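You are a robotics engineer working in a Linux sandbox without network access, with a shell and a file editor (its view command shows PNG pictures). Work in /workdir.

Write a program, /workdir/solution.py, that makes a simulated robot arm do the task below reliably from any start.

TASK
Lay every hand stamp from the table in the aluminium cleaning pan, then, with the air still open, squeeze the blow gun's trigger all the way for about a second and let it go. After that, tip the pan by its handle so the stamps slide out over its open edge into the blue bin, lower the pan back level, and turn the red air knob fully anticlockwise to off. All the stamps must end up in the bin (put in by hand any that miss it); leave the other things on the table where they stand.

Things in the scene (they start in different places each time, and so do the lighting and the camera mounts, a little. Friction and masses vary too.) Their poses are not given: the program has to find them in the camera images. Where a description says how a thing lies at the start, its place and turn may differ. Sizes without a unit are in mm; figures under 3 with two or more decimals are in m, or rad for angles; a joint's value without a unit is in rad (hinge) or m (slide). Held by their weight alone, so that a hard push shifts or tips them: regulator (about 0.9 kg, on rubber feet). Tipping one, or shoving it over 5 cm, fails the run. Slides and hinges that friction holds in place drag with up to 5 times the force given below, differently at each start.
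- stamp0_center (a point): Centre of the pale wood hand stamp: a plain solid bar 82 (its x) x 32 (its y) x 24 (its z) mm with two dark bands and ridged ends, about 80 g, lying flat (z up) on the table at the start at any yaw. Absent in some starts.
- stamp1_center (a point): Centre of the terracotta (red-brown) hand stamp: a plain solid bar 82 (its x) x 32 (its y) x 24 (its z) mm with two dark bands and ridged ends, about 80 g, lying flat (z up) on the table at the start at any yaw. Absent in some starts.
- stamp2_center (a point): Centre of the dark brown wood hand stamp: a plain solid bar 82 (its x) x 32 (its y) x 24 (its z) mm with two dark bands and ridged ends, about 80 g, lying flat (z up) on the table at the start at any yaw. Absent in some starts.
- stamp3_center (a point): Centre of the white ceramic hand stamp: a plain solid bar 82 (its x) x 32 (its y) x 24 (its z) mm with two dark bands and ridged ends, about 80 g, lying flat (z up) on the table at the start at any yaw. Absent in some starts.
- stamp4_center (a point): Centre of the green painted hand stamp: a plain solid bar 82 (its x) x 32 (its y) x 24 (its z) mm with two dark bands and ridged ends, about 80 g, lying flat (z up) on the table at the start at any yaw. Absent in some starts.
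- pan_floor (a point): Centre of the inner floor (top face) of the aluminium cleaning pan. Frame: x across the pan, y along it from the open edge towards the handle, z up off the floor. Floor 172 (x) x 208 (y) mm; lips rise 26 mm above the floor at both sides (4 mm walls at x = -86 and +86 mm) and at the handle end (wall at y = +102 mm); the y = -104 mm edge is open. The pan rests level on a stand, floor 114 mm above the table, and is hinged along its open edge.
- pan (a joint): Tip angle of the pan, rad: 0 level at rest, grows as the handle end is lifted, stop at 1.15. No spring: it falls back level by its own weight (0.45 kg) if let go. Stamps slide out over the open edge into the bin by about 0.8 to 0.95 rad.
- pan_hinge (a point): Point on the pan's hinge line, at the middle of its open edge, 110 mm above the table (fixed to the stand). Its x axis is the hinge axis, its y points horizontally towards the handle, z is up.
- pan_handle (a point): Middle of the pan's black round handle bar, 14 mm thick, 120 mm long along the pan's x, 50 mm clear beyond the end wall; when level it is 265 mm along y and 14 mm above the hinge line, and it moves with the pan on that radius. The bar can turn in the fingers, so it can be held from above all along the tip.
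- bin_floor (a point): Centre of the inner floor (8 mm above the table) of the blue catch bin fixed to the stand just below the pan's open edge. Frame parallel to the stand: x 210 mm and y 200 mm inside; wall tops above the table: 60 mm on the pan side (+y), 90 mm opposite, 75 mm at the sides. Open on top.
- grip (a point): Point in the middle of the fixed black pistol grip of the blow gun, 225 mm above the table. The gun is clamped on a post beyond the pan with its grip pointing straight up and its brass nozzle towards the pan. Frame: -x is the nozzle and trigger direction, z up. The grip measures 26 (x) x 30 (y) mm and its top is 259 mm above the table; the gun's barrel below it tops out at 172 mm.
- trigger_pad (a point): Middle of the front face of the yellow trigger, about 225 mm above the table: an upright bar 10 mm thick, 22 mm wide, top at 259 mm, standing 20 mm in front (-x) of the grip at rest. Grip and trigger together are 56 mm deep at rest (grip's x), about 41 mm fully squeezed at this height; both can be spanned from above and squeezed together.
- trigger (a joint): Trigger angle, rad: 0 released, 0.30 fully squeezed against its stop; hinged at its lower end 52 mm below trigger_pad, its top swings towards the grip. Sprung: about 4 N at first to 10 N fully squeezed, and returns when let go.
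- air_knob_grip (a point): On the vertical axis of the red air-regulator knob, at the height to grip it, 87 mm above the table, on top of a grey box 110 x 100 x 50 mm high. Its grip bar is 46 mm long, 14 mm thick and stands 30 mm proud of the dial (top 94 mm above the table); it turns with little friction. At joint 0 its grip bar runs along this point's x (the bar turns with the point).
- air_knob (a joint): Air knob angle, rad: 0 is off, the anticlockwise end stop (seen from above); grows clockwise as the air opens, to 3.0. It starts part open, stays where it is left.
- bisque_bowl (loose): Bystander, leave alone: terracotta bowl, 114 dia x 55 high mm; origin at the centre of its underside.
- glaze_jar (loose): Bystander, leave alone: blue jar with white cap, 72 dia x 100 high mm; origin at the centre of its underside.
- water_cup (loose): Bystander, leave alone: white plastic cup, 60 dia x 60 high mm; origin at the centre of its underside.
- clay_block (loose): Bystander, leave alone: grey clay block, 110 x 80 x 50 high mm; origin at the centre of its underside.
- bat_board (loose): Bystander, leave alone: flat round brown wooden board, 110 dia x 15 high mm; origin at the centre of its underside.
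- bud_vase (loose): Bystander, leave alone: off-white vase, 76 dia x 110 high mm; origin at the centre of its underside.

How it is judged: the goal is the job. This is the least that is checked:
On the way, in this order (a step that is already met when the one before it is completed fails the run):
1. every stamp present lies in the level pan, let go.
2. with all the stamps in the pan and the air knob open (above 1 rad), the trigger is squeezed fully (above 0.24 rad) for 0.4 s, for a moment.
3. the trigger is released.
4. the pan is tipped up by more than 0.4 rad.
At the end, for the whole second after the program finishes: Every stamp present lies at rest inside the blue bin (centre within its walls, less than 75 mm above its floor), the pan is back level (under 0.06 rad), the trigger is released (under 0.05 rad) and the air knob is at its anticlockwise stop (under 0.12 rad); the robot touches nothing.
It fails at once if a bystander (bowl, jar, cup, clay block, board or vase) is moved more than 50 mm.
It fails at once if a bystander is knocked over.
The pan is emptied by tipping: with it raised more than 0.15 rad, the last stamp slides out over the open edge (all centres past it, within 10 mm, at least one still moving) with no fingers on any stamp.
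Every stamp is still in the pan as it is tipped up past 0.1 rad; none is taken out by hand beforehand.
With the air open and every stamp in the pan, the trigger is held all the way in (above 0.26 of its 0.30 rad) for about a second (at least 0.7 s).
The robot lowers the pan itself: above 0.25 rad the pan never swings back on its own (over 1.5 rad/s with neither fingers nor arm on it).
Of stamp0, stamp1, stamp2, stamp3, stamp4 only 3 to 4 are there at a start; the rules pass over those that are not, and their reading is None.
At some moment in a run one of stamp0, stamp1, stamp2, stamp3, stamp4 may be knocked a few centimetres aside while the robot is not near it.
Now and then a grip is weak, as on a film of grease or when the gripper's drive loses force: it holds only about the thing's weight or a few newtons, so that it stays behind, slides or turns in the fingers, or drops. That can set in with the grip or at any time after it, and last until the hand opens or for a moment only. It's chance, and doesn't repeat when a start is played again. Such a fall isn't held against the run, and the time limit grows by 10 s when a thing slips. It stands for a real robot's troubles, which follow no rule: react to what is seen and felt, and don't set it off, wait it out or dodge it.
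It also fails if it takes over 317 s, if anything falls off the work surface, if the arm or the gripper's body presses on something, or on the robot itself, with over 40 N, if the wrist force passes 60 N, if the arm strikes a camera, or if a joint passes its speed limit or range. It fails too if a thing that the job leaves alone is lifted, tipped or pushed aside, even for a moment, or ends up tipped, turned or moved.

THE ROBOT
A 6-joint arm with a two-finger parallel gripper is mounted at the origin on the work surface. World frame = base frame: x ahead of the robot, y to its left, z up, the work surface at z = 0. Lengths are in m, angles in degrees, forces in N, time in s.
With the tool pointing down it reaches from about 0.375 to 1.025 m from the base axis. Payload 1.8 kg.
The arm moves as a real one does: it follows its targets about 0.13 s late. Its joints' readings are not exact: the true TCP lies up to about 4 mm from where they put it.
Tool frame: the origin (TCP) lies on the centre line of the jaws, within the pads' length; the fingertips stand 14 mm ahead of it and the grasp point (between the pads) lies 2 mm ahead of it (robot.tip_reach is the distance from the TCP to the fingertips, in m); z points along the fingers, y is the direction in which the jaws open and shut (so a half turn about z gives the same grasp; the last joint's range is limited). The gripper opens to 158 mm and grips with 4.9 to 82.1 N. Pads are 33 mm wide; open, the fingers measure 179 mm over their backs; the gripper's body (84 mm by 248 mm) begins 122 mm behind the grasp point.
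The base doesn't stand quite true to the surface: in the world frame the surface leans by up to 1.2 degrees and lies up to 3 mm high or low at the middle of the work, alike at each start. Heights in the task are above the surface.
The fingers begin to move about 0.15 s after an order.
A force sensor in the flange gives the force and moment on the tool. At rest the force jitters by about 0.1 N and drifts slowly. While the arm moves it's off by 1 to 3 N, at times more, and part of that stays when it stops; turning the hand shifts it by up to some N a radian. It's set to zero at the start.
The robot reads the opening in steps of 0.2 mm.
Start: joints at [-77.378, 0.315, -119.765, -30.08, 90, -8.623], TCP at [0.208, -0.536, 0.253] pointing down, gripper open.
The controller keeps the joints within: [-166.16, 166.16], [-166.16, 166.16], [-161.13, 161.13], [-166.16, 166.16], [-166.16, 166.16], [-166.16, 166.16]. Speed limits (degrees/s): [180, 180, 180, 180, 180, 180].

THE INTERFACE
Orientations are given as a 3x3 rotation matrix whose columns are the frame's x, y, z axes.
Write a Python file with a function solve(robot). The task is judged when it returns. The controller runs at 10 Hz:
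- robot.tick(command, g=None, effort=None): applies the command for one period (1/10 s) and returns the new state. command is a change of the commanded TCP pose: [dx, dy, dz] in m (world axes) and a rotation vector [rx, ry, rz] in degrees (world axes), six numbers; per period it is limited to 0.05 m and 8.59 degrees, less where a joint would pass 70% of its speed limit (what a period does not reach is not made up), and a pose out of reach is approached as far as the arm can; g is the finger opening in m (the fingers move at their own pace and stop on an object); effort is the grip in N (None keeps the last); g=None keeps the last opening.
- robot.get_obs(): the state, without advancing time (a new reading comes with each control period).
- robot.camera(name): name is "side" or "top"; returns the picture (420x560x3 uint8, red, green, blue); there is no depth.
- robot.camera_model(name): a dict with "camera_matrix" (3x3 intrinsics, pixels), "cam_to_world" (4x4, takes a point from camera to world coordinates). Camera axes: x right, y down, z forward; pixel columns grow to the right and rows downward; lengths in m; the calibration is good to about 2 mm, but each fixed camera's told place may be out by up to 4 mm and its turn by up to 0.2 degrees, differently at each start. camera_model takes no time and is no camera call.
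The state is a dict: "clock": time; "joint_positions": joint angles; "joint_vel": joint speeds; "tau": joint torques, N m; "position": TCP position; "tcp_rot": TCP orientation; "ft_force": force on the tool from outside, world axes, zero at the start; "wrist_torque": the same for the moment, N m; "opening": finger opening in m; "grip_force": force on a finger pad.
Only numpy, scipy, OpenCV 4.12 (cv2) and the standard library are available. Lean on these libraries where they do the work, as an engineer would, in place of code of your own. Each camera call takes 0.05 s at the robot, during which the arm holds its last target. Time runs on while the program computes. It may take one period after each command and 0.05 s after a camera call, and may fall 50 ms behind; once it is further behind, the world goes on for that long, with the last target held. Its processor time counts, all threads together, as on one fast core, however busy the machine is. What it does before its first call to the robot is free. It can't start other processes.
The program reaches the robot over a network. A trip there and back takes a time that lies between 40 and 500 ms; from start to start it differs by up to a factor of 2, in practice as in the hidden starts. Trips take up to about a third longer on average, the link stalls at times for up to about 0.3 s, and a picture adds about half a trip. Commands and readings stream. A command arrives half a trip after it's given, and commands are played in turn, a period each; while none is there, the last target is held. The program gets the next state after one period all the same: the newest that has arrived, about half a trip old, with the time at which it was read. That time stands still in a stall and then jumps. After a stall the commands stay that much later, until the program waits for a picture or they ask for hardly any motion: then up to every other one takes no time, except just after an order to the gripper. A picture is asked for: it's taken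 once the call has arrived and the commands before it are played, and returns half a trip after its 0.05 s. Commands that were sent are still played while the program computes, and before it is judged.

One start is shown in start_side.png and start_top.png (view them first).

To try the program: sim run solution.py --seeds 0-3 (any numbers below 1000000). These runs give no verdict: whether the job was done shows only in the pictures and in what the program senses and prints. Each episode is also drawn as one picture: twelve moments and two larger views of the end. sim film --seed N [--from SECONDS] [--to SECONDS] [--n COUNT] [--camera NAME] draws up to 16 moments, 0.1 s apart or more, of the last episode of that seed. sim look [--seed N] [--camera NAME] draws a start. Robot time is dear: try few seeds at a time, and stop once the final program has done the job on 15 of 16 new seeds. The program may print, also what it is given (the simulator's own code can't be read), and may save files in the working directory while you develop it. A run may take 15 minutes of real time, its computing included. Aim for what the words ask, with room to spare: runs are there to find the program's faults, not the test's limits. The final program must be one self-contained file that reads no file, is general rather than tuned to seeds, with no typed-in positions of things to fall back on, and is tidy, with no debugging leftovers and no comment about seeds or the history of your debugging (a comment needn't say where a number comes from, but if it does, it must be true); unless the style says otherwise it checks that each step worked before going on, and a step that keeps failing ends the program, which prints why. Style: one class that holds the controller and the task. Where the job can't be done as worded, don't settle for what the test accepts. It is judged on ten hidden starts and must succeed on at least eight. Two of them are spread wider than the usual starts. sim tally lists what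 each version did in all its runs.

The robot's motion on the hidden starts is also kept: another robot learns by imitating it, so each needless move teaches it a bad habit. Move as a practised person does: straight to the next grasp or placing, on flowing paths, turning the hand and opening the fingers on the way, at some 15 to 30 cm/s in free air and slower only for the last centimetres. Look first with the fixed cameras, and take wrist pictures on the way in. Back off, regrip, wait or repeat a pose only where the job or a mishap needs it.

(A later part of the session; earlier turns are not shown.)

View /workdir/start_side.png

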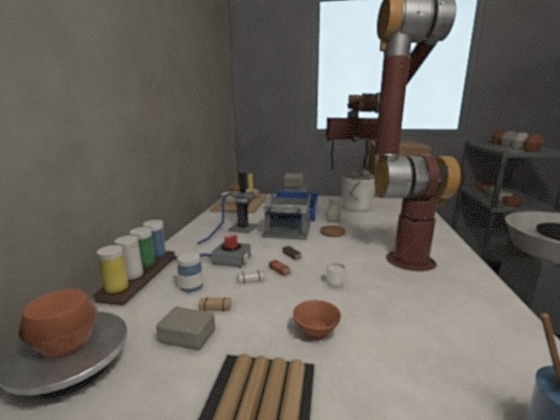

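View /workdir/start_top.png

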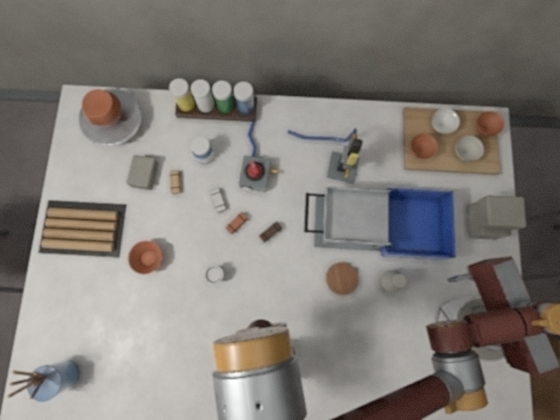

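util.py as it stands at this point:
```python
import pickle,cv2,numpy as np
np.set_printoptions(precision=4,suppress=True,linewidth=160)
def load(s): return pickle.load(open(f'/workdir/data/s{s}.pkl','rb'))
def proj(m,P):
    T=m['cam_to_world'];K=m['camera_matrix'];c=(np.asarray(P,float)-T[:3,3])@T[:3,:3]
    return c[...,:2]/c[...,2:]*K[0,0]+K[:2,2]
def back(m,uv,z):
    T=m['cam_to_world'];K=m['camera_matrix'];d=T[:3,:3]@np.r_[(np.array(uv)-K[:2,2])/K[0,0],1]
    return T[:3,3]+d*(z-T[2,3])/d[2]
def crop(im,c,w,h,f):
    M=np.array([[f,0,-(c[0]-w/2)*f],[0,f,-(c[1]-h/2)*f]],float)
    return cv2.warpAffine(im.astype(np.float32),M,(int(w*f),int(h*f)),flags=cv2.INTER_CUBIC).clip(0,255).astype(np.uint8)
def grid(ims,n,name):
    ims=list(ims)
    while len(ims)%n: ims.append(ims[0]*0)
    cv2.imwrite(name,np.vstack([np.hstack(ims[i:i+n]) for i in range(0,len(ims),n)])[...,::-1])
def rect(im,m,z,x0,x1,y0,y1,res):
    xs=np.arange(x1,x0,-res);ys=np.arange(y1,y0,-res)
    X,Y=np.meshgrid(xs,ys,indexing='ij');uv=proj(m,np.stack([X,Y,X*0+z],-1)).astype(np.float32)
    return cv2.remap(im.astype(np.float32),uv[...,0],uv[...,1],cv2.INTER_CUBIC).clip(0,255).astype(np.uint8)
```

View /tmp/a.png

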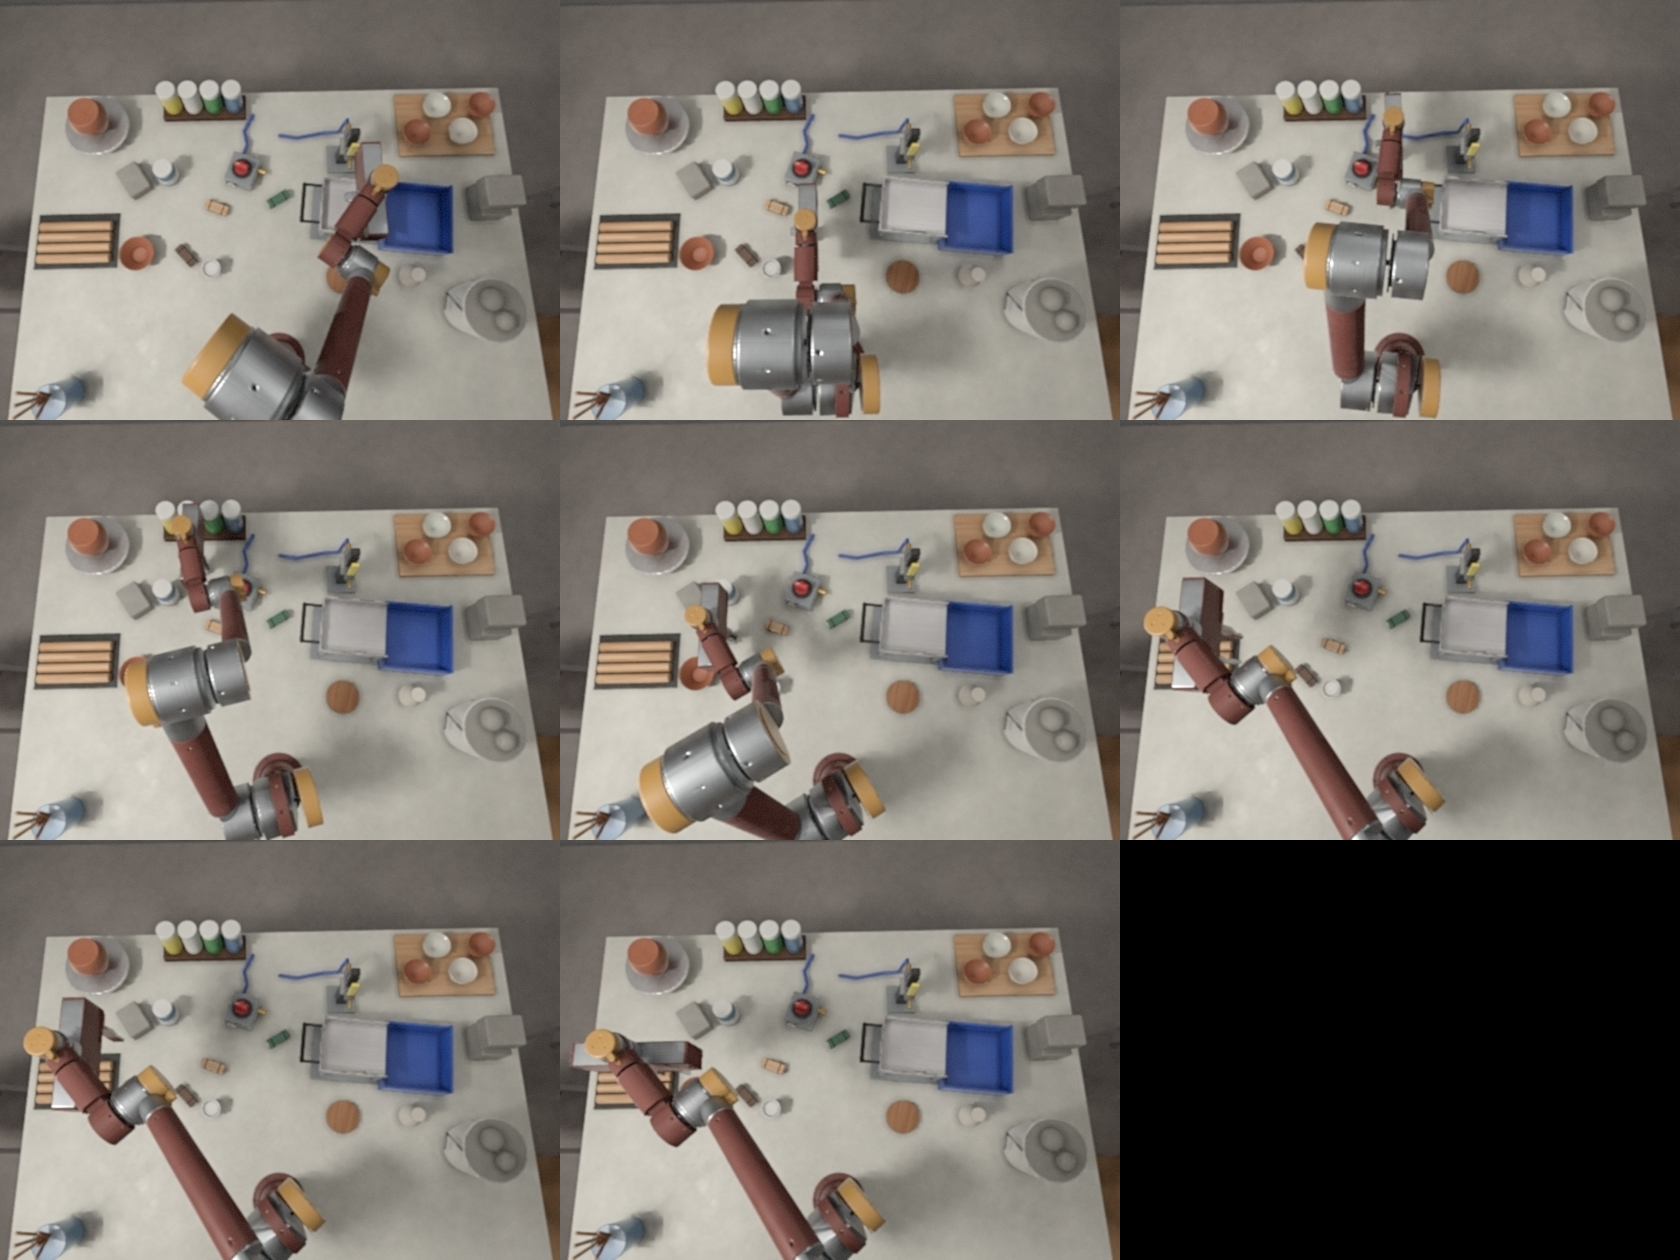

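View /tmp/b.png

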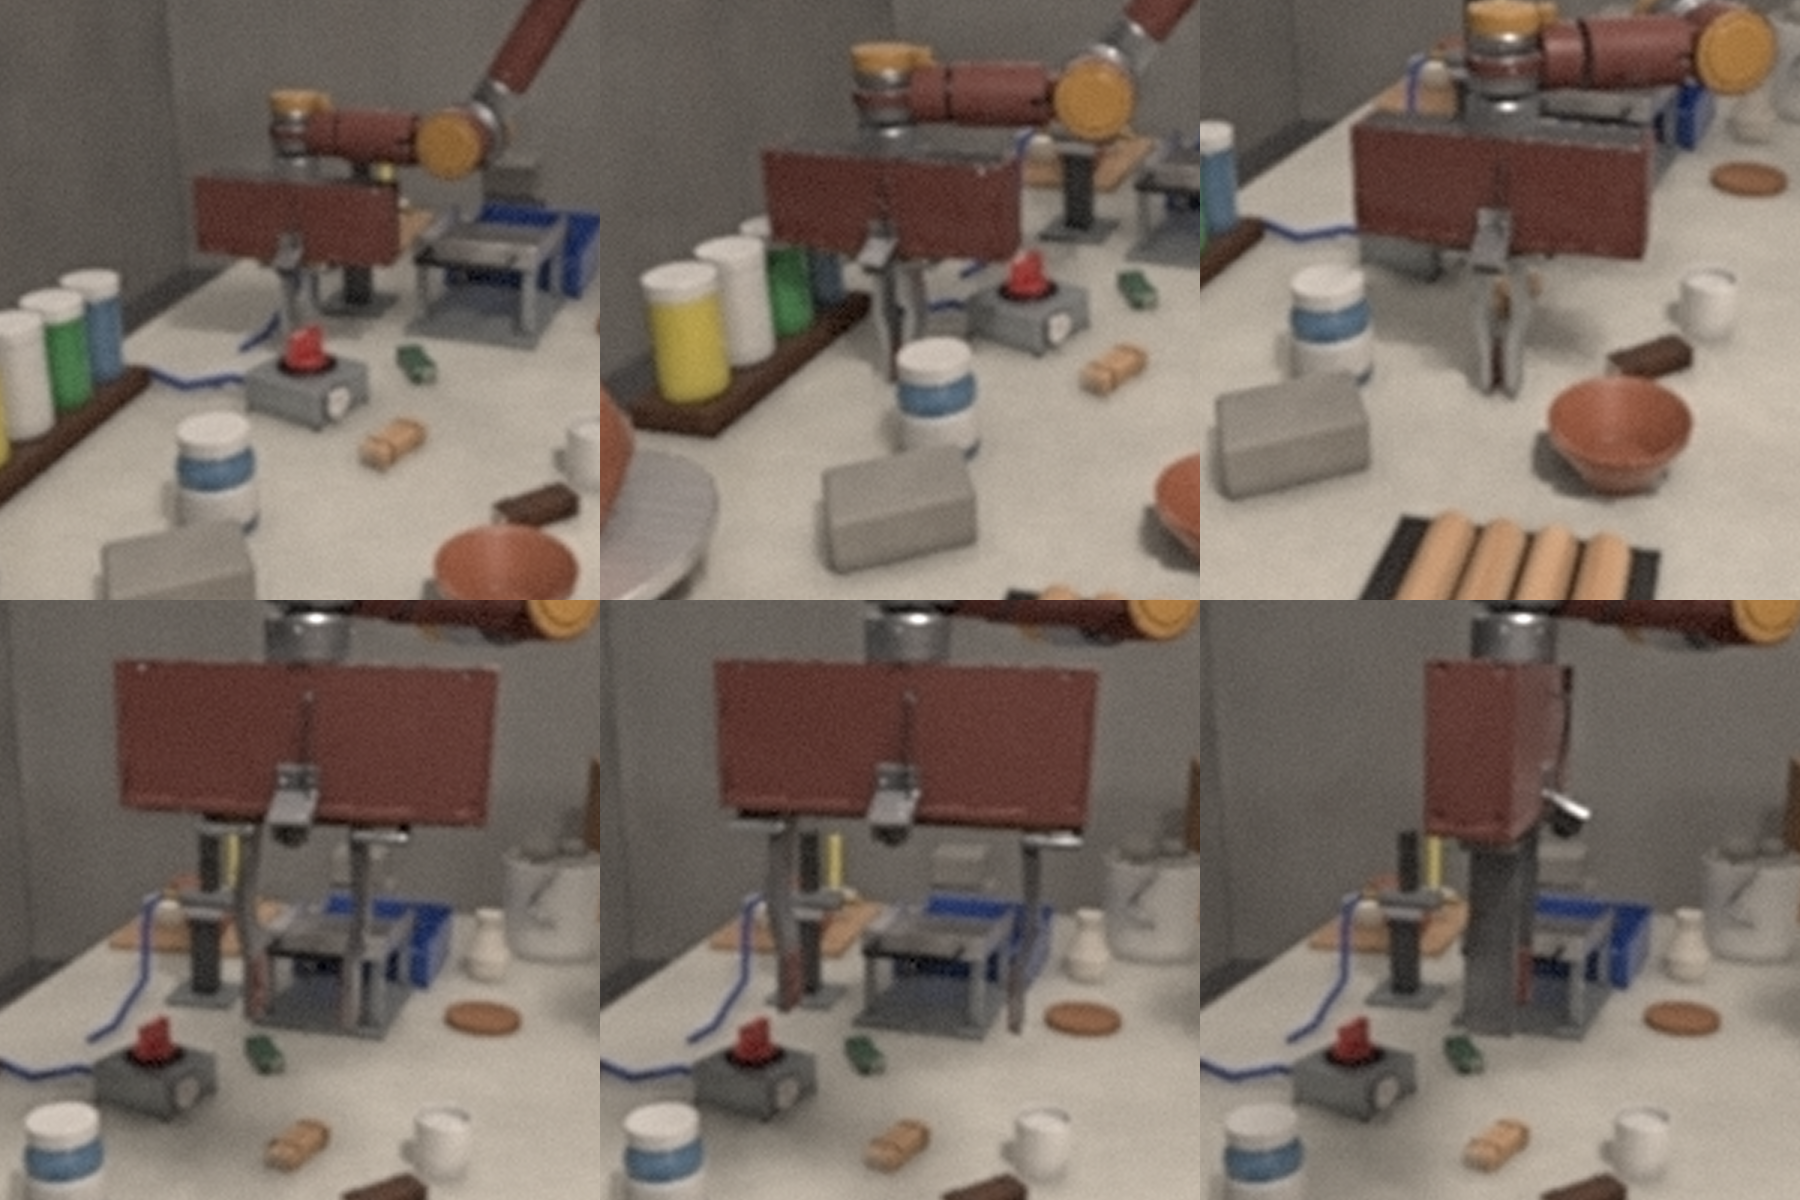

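```bash
cd /workdir; python3 - <<'E'
from util import *
log,pics,mt,ms=pickle.load(open('probe.pkl','rb'))
out=[]
for k,ax in ((5,1),(7,0)):
    t,s,o=pics[k];u=np.arange(-.15,.15,.0004);v=np.arange(-.3,.04,.0004)
    V,U=np.meshgrid(v,u,indexing='ij')
    P=o['position']+U[...,None]*o['tcp_rot'][:,ax]+V[...,None]*o['tcp_rot'][:,2]
    uv=proj(ms,P).astype(np.float32);a=cv2.remap(s,uv[...,0],uv[...,1],cv2.INTER_CUBIC);a=(255*(a/255)**.7).astype(np.uint8)
    for x in range(-140,150,20):
        c=int((x+150)/.4);a[::4,c]=(0,255,0);cv2.putText(a,str(x),(c-10,15),0,.4,(255,255,0))
    for x in range(-280,40,20):
        c=int((x+300)/.4);a[c,::4]=(0,255,0);cv2.putText(a,str(x),(0,c),0,.4,(255,255,0))
    out.append(a)
grid(out,2,'/tmp/a.png')
for p in pics: print(p[2]['joint_positions'],p[2]['position'])
E
```

View /tmp/a.png

```text
[ -37.1166    7.8136 -133.5367  -51.7175   89.3808   52.8598] [ 0.4707 -0.252   0.1313]
[  -0.6776   20.2594 -153.8705  -84.1454   89.3128   89.2782] [0.4007 0.078  0.0159]
[  -7.1705   35.8914 -114.235   -60.1438   89.2536   82.8164] [ 0.6806 -0.0025  0.012 ]
[  12.6938   42.1633 -100.7     -52.6271   89.3489  102.713 ] [0.7206 0.2473 0.0096]
[  29.16     29.8563 -127.5778  -67.0672   89.448   119.1068] [0.4705 0.358  0.0127]
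[  40.1543    3.6922 -115.7175  -28.8863   89.5739  130.151 ] [0.4005 0.4479 0.2541]
[  40.1584    3.6514 -115.7167  -28.884    89.5491  130.1493] [0.4005 0.4478 0.2545]
[  40.2662    3.3119 -116.6067  -30.362    89.4852   40.1786] [0.3999 0.4483 0.2544]
```

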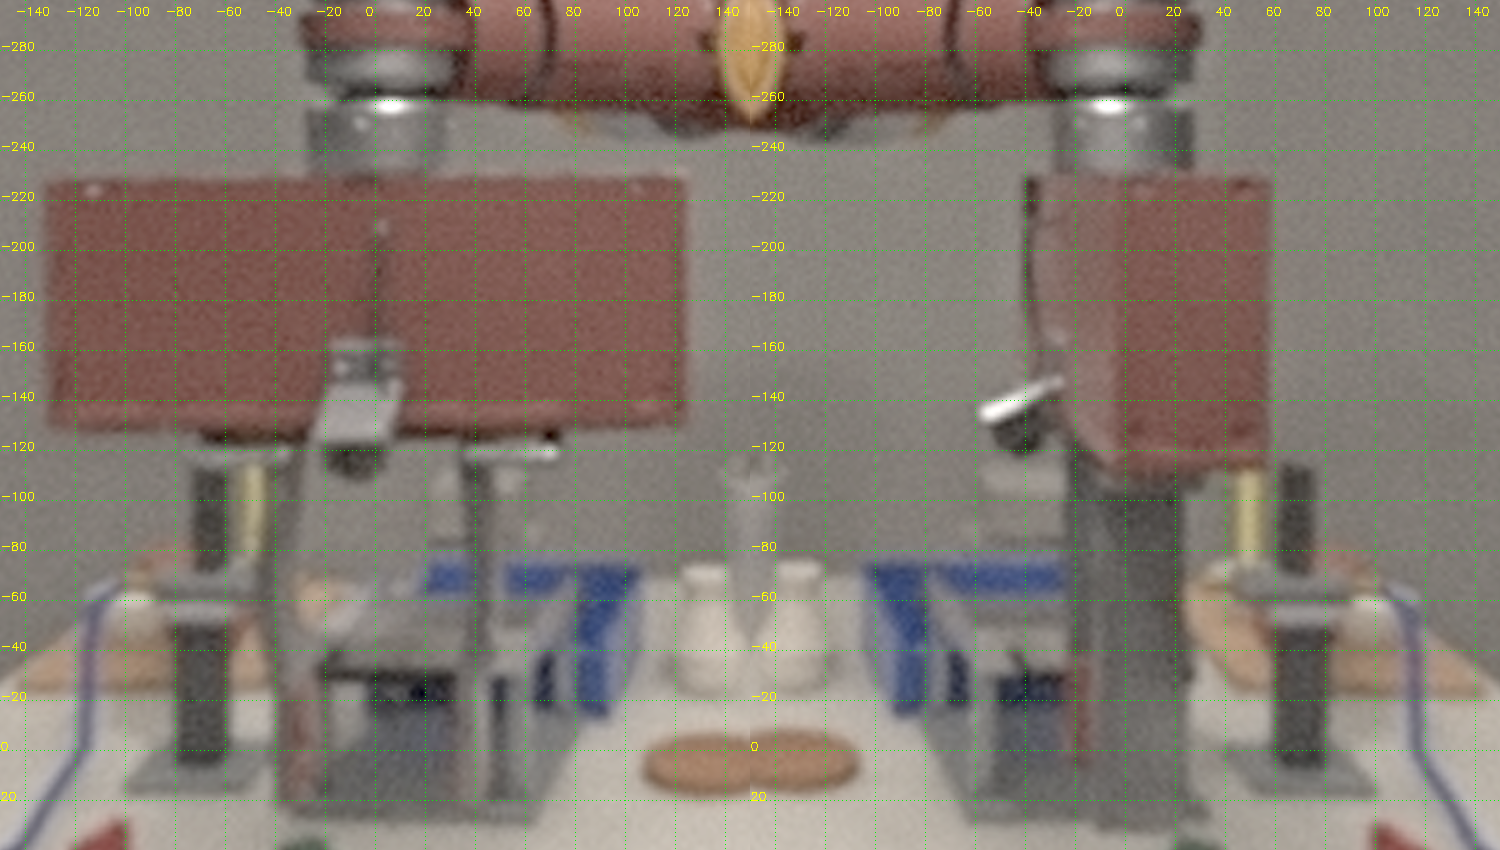

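```bash
cd /workdir; cat > vis.py <<'E'
from types import SimpleNamespace
import cv2, numpy as np
from scipy.spatial.transform import Rotation
cv2.setNumThreads(1)
MM=1e-3
TABLE_ROT = Rotation.from_rotvec([-0.008, 0.015, 0]).as_matrix()
TABLE_ORIGIN = np.array([0, 0, 0.0089])

def rot_z(a):
    return Rotation.from_euler("z", a).as_matrix()
def at(pose, point):
    return np.r_[pose[:2], 0] + np.asarray(point, float) * MM @ rot_z(pose[2]).T
def lattice(*axes):
    return np.stack(np.meshgrid(*axes, indexing="ij"), -1).reshape(-1, len(axes))
def line(a, b, n=5):
    return np.linspace(a, b, n)
def ring(r,z,n=24,x=0):
    a=np.arange(n)*2*np.pi/n
    return np.c_[x+r*np.cos(a),r*np.sin(a),np.full(n,z)]
def make_view(image, model):
    pose = np.asarray(model["cam_to_world"])
    rot, eye = TABLE_ROT.T @ pose[:3, :3], TABLE_ROT.T @ (pose[:3, 3] - TABLE_ORIGIN)
    view = SimpleNamespace(eye=eye, matrix=model["camera_matrix"] @ np.c_[rot.T, -rot.T @ eye])
    view.pixels = image.astype(np.float32)
    table = np.median(colours(view, lattice(np.arange(.15,.8,.02), np.arange(-.3,.5,.02),[0]), [[(0,0,0)]]), (0,1))
    mix = np.array([[1/3,1/3,1/3],[1,-1,0],[.5,.5,-1]])
    view.pixels = cv2.transform(view.pixels, mix / table)
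    return view
def project(view, points):
    h = points @ view.matrix[:, :3].T + view.matrix[:, 3]
    return h[..., :2] / h[..., 2:]
def unproject(view, uv, z):
    ray=np.linalg.solve(view.matrix[:,:3],np.c_[uv,np.ones(len(uv))].T).T
    return view.eye+ray*(z-view.eye[2])/ray[:,2:]
def colours(view, poses, patches):
    """(3, patches, poses)"""
    poses=np.atleast_2d(poses)
    if len(poses) > 4000:
        return np.concatenate([colours(view, part, patches) for part in np.array_split(poses, len(poses)//4000+1)], 0)
    points = np.vstack(patches) * MM
    sizes = np.array([len(p) for p in patches])
    c, s = np.cos(poses[:, 2:]), np.sin(poses[:, 2:])
    mx, my, mz, m0 = view.matrix.T
    m = np.stack([c*mx+s*my, c*my-s*mx, 0*c+mz, poses[:, :1]*mx+poses[:, 1:2]*my+m0]).astype(np.float32)
    u, v, w = np.c_[points, np.ones(len(points))].astype(np.float32) @ m.transpose(2,0,1)
    seen = cv2.remap(view.pixels, u/w, v/w, cv2.INTER_LINEAR, borderMode=cv2.BORDER_REPLICATE)
    mean = (np.repeat(np.eye(len(sizes)), sizes, 1) / sizes[:, None]).astype(np.float32)
    return (mean @ seen.reshape(len(points), -1)).reshape(len(sizes), -1, 3).transpose(1,0,2)
def refine(score, pose, step=.003, turn=.05, rounds=4):
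    for k in range(rounds):
        n=np.arange(-2,3)/2**k
        poses = pose + lattice(n*step, n*step, n*turn if turn else [0])
        values = score(poses)
        pose = poses[values.argmax()]
    return pose, values.max()
def best(score, poses, **kw):
    return refine(score, poses[score(poses).argmax()], **kw)
def around(p,r,step,yaws):
    n=np.arange(-r,r+step/2,step)
    return lattice(p[0]+n,p[1]+n,yaws)
E
cat > t1.py <<'E'
from util import *
from vis import *
import time
def views(s):
    d=load(s); return make_view(d['top'][0],d['top_m']),make_view(d['side'][0],d['side_m']),d
def ortho(v,im,pose,z,xr,yr,res=1):
    xs=np.arange(xr[1],xr[0],-res);ys=np.arange(yr[1],yr[0],-res)
    P=at(pose,lattice(xs,ys,[z]));uv=project(v,P).reshape(len(xs),len(ys),2).astype(np.float32)
    return cv2.remap(im.astype(np.float32),uv[...,0],uv[...,1],cv2.INTER_CUBIC)
def ruled(a,xr,yr,res,st=20):
    a=a.clip(0,255).astype(np.uint8).copy()
    for x in range(int(np.ceil(xr[0]/st))*st,xr[1],st):
        r=min(int((xr[1]-x)/res),len(a)-1);a[r,::5]=(0,255,0);cv2.putText(a,str(x),(0,r),0,.4,(255,255,0))
    for y in range(int(np.ceil(yr[0]/st))*st,yr[1],st):
        c=min(int((yr[1]-y)/res),a.shape[1]-1);a[::5,c]=(0,255,0);cv2.putText(a,str(y),(c-10,12),0,.35,(255,255,0))
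    return a
def find_pan(top):
    L,A,B=top.pixels.transpose(2,0,1)
    blue=cv2.morphologyEx((B<-.25).astype(np.uint8),cv2.MORPH_OPEN,np.ones((7,7)))
    n,lab,st,cen=cv2.connectedComponentsWithStats(blue);k=1+st[1:,4].argmax()
    c=unproject(top,cen[k:k+1],.04)[0]
    bars=[line((-50,161+d,124),(50,161+d,124),9) for d in (0,-13,13)]+[line((s*57+d,118,124),(s*57+d,148,124)) for s in(-1,1) for d in (0,-10,10)]
    edge=[line((x,-104+d,114),(x+50,-104+d,114)) for x in(-70,20) for d in(-4,4)]
    def score(p):
        q=colours(top,p,bars);L=q[...,0].reshape(-1,3,3);r=(L[...,1:].min(2)-L[...,0])
        e=colours(top,p,edge)[...,2]
        return r.sum(1)+(e[:,1]-e[:,0]+e[:,3]-e[:,2])*.5
    ps=np.vstack([around(at([*c[:2],y],(0,200,0)),.03,.005,[y]) for y in np.arange(-np.pi,np.pi,.03)])
    return best(score,ps,turn=.015)
if __name__=='__main__':
  acc=[];P=[]
  for s in range(32):
    top,side,d=views(s);t=time.time();p,v=find_pan(top);print(s,p,v,round(time.time()-t,2));P.append(p)
    acc.append([ortho(top,d['top'][0],p,z,(-140,140),(-340,200),.6) for z in (124,80,5)])
  np.save('pan0.npy',P)
  grid([ruled(a,(-140,140),(-340,200),.6) for a in np.mean(acc,0)],2,'/tmp/a.png')
E
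python3 t1.py
```

View /tmp/a.png

```text
0 [ 0.5607 -0.2634 -0.3253] 0.40173894 0.12
1 [ 0.2657 -0.5194  1.724 ] 0.26824823 0.09
2 [ 0.5909 -0.1671 -0.3066] 0.5729934 0.1
3 [ 0.5003 -0.2106 -0.0216] 0.5283092 0.09
4 [ 0.4113 -0.1363 -0.0891] 1.3165772 0.1
5 [ 0.5857 -0.2292 -0.2372] 0.40999186 0.09
6 [ 0.5435 -0.2231 -0.181 ] 0.3624238 0.06
7 [ 0.4199 -0.0501 -0.0722] 1.3763368 0.11
8 [ 0.4565 -0.2564  0.1847] 0.30899918 0.09
9 [ 0.5975 -0.1716 -0.1603] 0.44887942 0.09
10 [ 0.4577 -0.1073 -0.0628] 1.3301316 0.08
11 [ 0.4301 -0.1868 -0.0928] 1.4042189 0.08
12 [ 0.4864 -0.2126  0.0797] 0.9239414 0.07
13 [ 0.5673 -0.1066 -0.271 ] 0.45988804 0.08
14 [ 0.5637 -0.3464 -0.6066] 0.34199363 0.08
15 [ 0.4888 -0.1241 -0.1285] 0.9026115 0.08
16 [ 0.4538 -0.1927 -0.031 ] 1.0965319 0.09
17 [ 0.6    -0.0961 -0.2541] 0.4395606 0.08
18 [ 0.4863 -0.1703 -0.0966] 1.2316747 0.09
19 [ 0.4379 -0.1823 -0.1097] 0.8552661 0.11
20 [ 0.4527 -0.1059  0.0028] 1.1216553 0.1
21 [ 0.5845 -0.3868 -0.7697] 0.33288708 0.07
22 [ 0.5338 -0.2655  0.0122] 0.40523297 0.06
23 [ 0.4579 -0.3223 -0.1416] 0.44047344 0.06
24 [ 0.4801 -0.3087 -0.031 ] 0.33617067 0.06
25 [ 0.4563 -0.0973 -0.0197] 1.1779143 0.05
26 [ 0.428  -0.2231  0.0422] 1.1862384 0.09
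27 [ 0.5221 -0.1916 -0.2353] 0.4321156 0.09
28 [ 0.4635 -0.1757 -0.0928] 1.293833 0.1
29 [ 0.4926 -0.1805 -0.0853] 0.47911084 0.06
30 [ 0.4735 -0.2358 -0.0028] 0.8817459 0.08
31 [ 0.6798 -0.5408 -1.6472] 0.30882752 0.07
```

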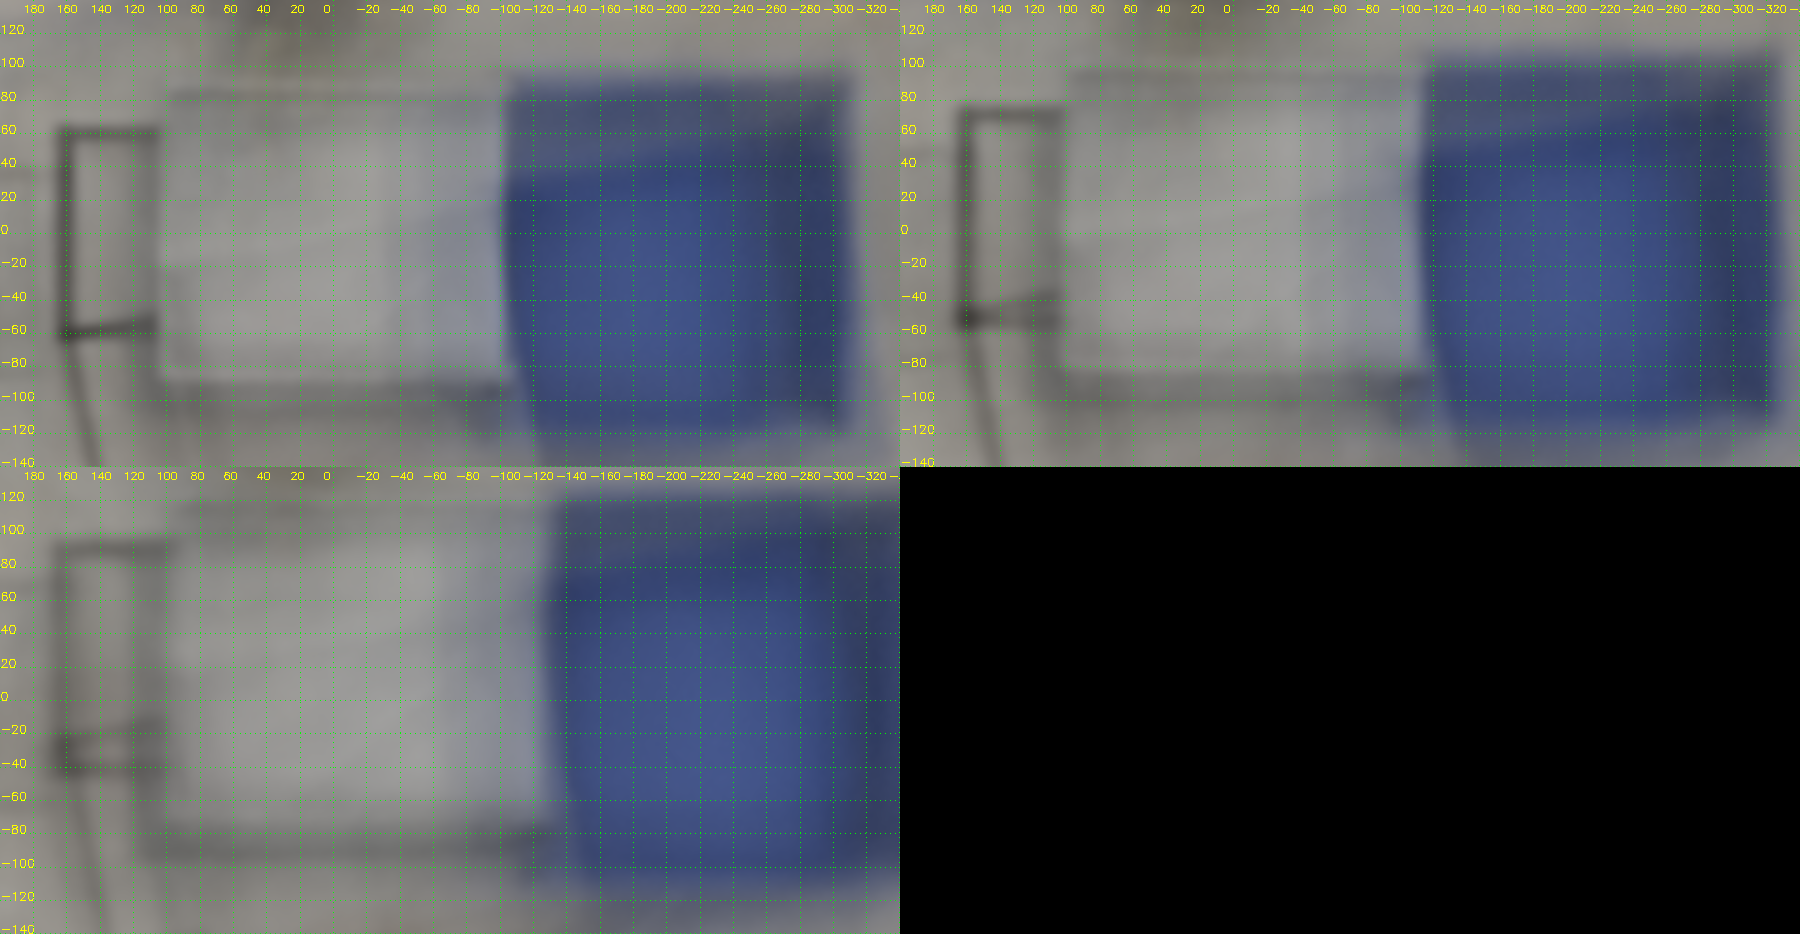

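```bash
cd /workdir; sed -i 's/(0,200,0)),.03/(0,225,0)),.03/' t1.py; python3 t1.py | awk '{printf "%s | ", $0} NR%2==0{print ""}'; cat > t2.py <<'E'
from t1 import *
PAN=np.load('pan0.npy')
def find_gun(top,side,pan):
    parts=[line((-38,0,200),(-38,0,250)),line((0,0,195),(0,0,250)),line((-85,0,160),(-70,0,160)),line((35,0,160),(50,0,160))]
    def score(p):
        a=colours(top,p,parts);b=colours(side,p,parts)
        return a[:,0,2]+b[:,0,2]-.5*a[:,1,0]-.5*b[:,1,0]+a[:,2,2]+a[:,3,2]
    return best(score,around(at(pan,(210,0,0)),.15,.006,pan[2]+np.arange(-.8,.8,.1)))
def find_reg(top):
    parts=[ring(10,70,8),ring(20,62,12),ring(30,54,16),ring(40,50,16)]
    def score(p):
        q=colours(top,p,parts);return q[:,0,1]+q[:,1,1]-2*abs(q[:,2,1])-2*abs(q[:,3,1])
    p,v=best(score,lattice(np.arange(.3,.9,.006),np.arange(-.5,.5,.006),[0]),turn=0)
    ps=p+lattice([0],[0],np.arange(-np.pi,np.pi,.02))
    e=[line((-40,s*y,50),(40,s*y,50)) for s in(-1,1) for y in (45,55)]+[line((s*x,-40,50),(s*x,40,50)) for s in(-1,1) for x in (50,60)]+[line((0,-62,28),(0,-75,28))]
    q=colours(top,ps,e);sc=(q[:,1:8:2,0]-q[:,0:8:2,0]).sum(1)+q[:,8,2]
    return ps[sc.argmax()],v
def elev(v,im,pose,xr,zr,res):
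    xs=np.arange(xr[1],xr[0],-res);zs=np.arange(zr[1],zr[0],-res)
    P=at(pose,lattice(zs,xs,[0])[:,[1,2,0]]);uv=project(v,P).reshape(len(zs),len(xs),2).astype(np.float32)
    return cv2.remap(im.astype(np.float32),uv[...,0],uv[...,1],cv2.INTER_CUBIC)
if __name__=='__main__':
  acc=[];G=[];R=[];r=(-120,120)
  for s in range(32):
    top,side,d=views(s);t=time.time();p,v=find_gun(top,side,PAN[s]);q,w=find_reg(top);print(s,p,round(v,2),(p-PAN[s])[:2]@rot_z(PAN[s][2])[:2,:2],q,round(w,2),round(time.time()-t,2));G.append(p);R.append(q)
    acc.append([ortho(top,d['top'][0],p,z,r,r,.5) for z in (259,160,8)]+[elev(side,d['side'][0],p,r,(40,280),.5)]+[ortho(top,d['top'][0],q,z,r,r,.5) for z in (28,50,64)]+[elev(side,d['side'][0],q,r,(-120,120),.5)])
  np.save('gun0.npy',G);np.save('reg0.npy',R)
  grid([ruled(a*1.3,(40,280) if i==3 else r,r,.5) for i,a in enumerate(np.mean(acc,0))],4,'/tmp/b.png')
E
python3 t2.py
```

View /tmp/a.png

View /tmp/b.png

```text
0 [ 0.4731 -0.2457 -0.1228] 1.3773539 0.11 | 1 [ 0.461  -0.2601  0.1022] 1.2065318 0.1 | 
2 [ 0.5055 -0.1497 -0.0928] 1.5573279 0.1 | 3 [ 0.4816 -0.1365  0.0197] 1.5674443 0.09 | 
4 [ 0.4083 -0.1359 -0.1116] 1.3226287 0.1 | 5 [ 0.4919 -0.218  -0.0741] 1.458272 0.09 | 
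6 [ 0.4502 -0.2167 -0.0103] 1.0865357 0.11 | 7 [ 0.4194 -0.05   -0.076 ] 1.3735408 0.08 | 
8 [ 0.4782 -0.216   0.0609] 1.0815588 0.1 | 9 [ 0.5108 -0.1682  0.0515] 1.4126345 0.09 | 
10 [ 0.4525 -0.1062 -0.1003] 1.354501 0.09 | 11 [ 0.4263 -0.1867 -0.1191] 1.4248136 0.08 | 
12 [ 0.4861 -0.2127  0.0778] 0.9232999 0.08 | 13 [ 0.481  -0.0916 -0.0572] 1.2961506 0.08 | 
14 [ 0.4124 -0.2908  0.0759] 0.85336643 0.09 | 15 [ 0.4904 -0.1242 -0.1172] 0.9025699 0.09 | 
16 [ 0.4532 -0.1926 -0.0366] 1.0989668 0.1 | 17 [ 0.5145 -0.0817 -0.0366] 1.3662447 0.09 | 
18 [ 0.4852 -0.1703 -0.1041] 1.2301667 0.09 | 19 [ 0.4417 -0.1822 -0.0835] 0.84316105 0.09 | 
20 [ 0.4507 -0.1052 -0.0141] 1.1189103 0.09 | 21 [ 0.4724 -0.2629 -0.0947] 1.1691755 0.09 | 
22 [ 0.5116 -0.1963  0.0272] 1.4430381 0.1 | 23 [ 0.445  -0.2703 -0.1041] 1.1381025 0.1 | 
24 [ 0.465  -0.2368  0.0047] 1.2209108 0.09 | 25 [ 0.4535 -0.0975 -0.0403] 1.1648571 0.09 | 
26 [ 0.4264 -0.2234  0.0309] 1.1874669 0.1 | 27 [ 0.4311 -0.1805 -0.0553] 1.3104128 0.1 | 
28 [ 0.4627 -0.1757 -0.0985] 1.2961024 0.11 | 29 [ 0.4758 -0.1327 -0.0722] 1.5061628 0.09 | 
30 [ 0.4738 -0.2357 -0.001 ] 0.8812912 0.11 | 31 [ 0.4811 -0.259   0.0028] 1.0465448 0.09 | 
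0 [ 0.671  -0.2377 -0.0291] 0.39 [0.1954 0.0322] [ 0.6338  0.1139 -0.0816] 0.66 0.07
1 [ 0.6471 -0.2447  0.0522] 0.41 [ 0.1866 -0.0036] [0.6285 0.0089 0.1984] 0.61 0.07
2 [ 0.6966 -0.1568 -0.3241] 0.51 [0.1909 0.0107] [ 0.6716  0.19   -0.1216] 0.51 0.07
3 [ 0.6679 -0.141  -0.1366] 0.53 [ 0.1862 -0.0082] [ 0.678   0.1746 -0.6616] 0.53 0.08
4 [ 0.6019 -0.1668 -0.2491] 0.48 [ 0.1959 -0.0091] [0.5629 0.184  0.2584] 0.56 0.06
5 [ 0.6762 -0.2399 -0.2866] 0.52 [ 0.1854 -0.0082] [ 0.6281  0.118  -0.0016] 0.59 0.07
6 [ 0.6433 -0.2129 -0.1166] 0.34 [0.1931 0.0058] [0.6154 0.091  0.4184] 0.53 0.07
7 [ 0.6127 -0.0322  0.0553] 0.48 [0.1914 0.0324] [ 0.5936  0.2496 -2.4616] 0.51 0.07
8 [ 0.6762 -0.2092  0.0359] 0.35 [ 0.198  -0.0053] [0.6383 0.0786 0.0184] 0.6 0.07
9 [ 0.7059 -0.124   0.2015] 0.24 [0.1971 0.0341] [ 0.6413  0.1619 -0.0816] 0.51 0.07
10 [ 0.6431 -0.1456  0.0309] 0.44 [ 0.1936 -0.0201] [0.5933 0.2601 0.1384] 0.49 0.06
11 [ 0.6176 -0.1813 -0.2941] 0.5 [0.1893 0.0281] [0.6266 0.1416 0.2384] 0.56 0.06
12 [ 0.6924 -0.2098  0.1778] 0.43 [ 0.206  -0.0132] [ 0.6596  0.0951 -2.4416] 0.48 0.06
13 [ 0.6644 -0.0736 -0.2635] 0.43 [0.1821 0.0284] [ 0.6446  0.2444 -2.0416] 0.54 0.07
14 [ 0.6057 -0.2662  0.1884] 0.17 [0.1946 0.0098] [ 0.5618  0.0381 -1.9616] 0.55 0.06
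15 [ 0.6809 -0.1717 -0.186 ] 0.29 [ 0.1948 -0.0248] [0.6454 0.2084 0.3984] 0.4 0.06
16 [ 0.6492 -0.2303  0.1197] 0.45 [ 0.1972 -0.0305] [0.5985 0.1491 0.3384] 0.54 0.06
17 [ 0.7004 -0.0939  0.0009] 0.4 [ 0.1862 -0.0054] [ 0.6683  0.229  -2.2416] 0.54 0.06
18 [ 0.684  -0.185  -0.0916] 0.39 [0.1992 0.006 ] [0.6503 0.1169 0.3584] 0.56 0.06
19 [ 0.6299 -0.1854 -0.0835] 0.46 [0.1879 0.0124] [ 0.5985  0.1386 -2.1616] 0.38 0.06
20 [ 0.6396 -0.1254  0.2547] 0.35 [ 0.1892 -0.0175] [0.6368 0.2159 0.0784] 0.61 0.07
21 [ 0.6713 -0.2523 -0.2447] 0.29 [0.197  0.0293] [0.6439 0.0633 0.2984] 0.34 0.07
22 [ 0.7054 -0.1535  0.1459] 0.4 [0.1949 0.0375] [ 0.669   0.1443 -2.6416] 0.43 0.07
23 [ 0.6407 -0.2662 -0.2353] 0.26 [0.1943 0.0244] [ 0.6139  0.04   -1.8016] 0.44 0.08
24 [ 0.6592 -0.2328 -0.1891] 0.49 [0.1943 0.0031] [0.6484 0.1101 0.0784] 0.57 0.06
25 [ 0.6371 -0.1213  0.0847] 0.16 [ 0.1844 -0.0164] [ 0.6203  0.2283 -1.8216] 0.46 0.07
26 [ 0.6277 -0.2105 -0.0691] 0.48 [0.2016 0.0066] [ 0.5914  0.0888 -0.1616] 0.6 0.07
27 [ 0.6288 -0.1685 -0.1741] 0.28 [0.1967 0.0229] [0.5839 0.1758 0.0384] 0.55 0.06
28 [ 0.6424 -0.2027  0.0703] 0.23 [ 0.1815 -0.0092] [ 0.612   0.1416 -1.9416] 0.61 0.06
29 [ 0.6616 -0.1764 -0.1222] 0.43 [ 0.1885 -0.0301] [ 0.6488  0.1728 -0.5616] 0.53 0.07
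30 [ 0.6778 -0.207  -0.1322] 0.4 [0.204  0.0289] [ 0.6514  0.0903 -2.0216] 0.46 0.06
31 [ 0.6675 -0.2876 -0.0722] 0.54 [ 0.1863 -0.0292] [0.6446 0.0711 0.5784] 0.67 0.06
```

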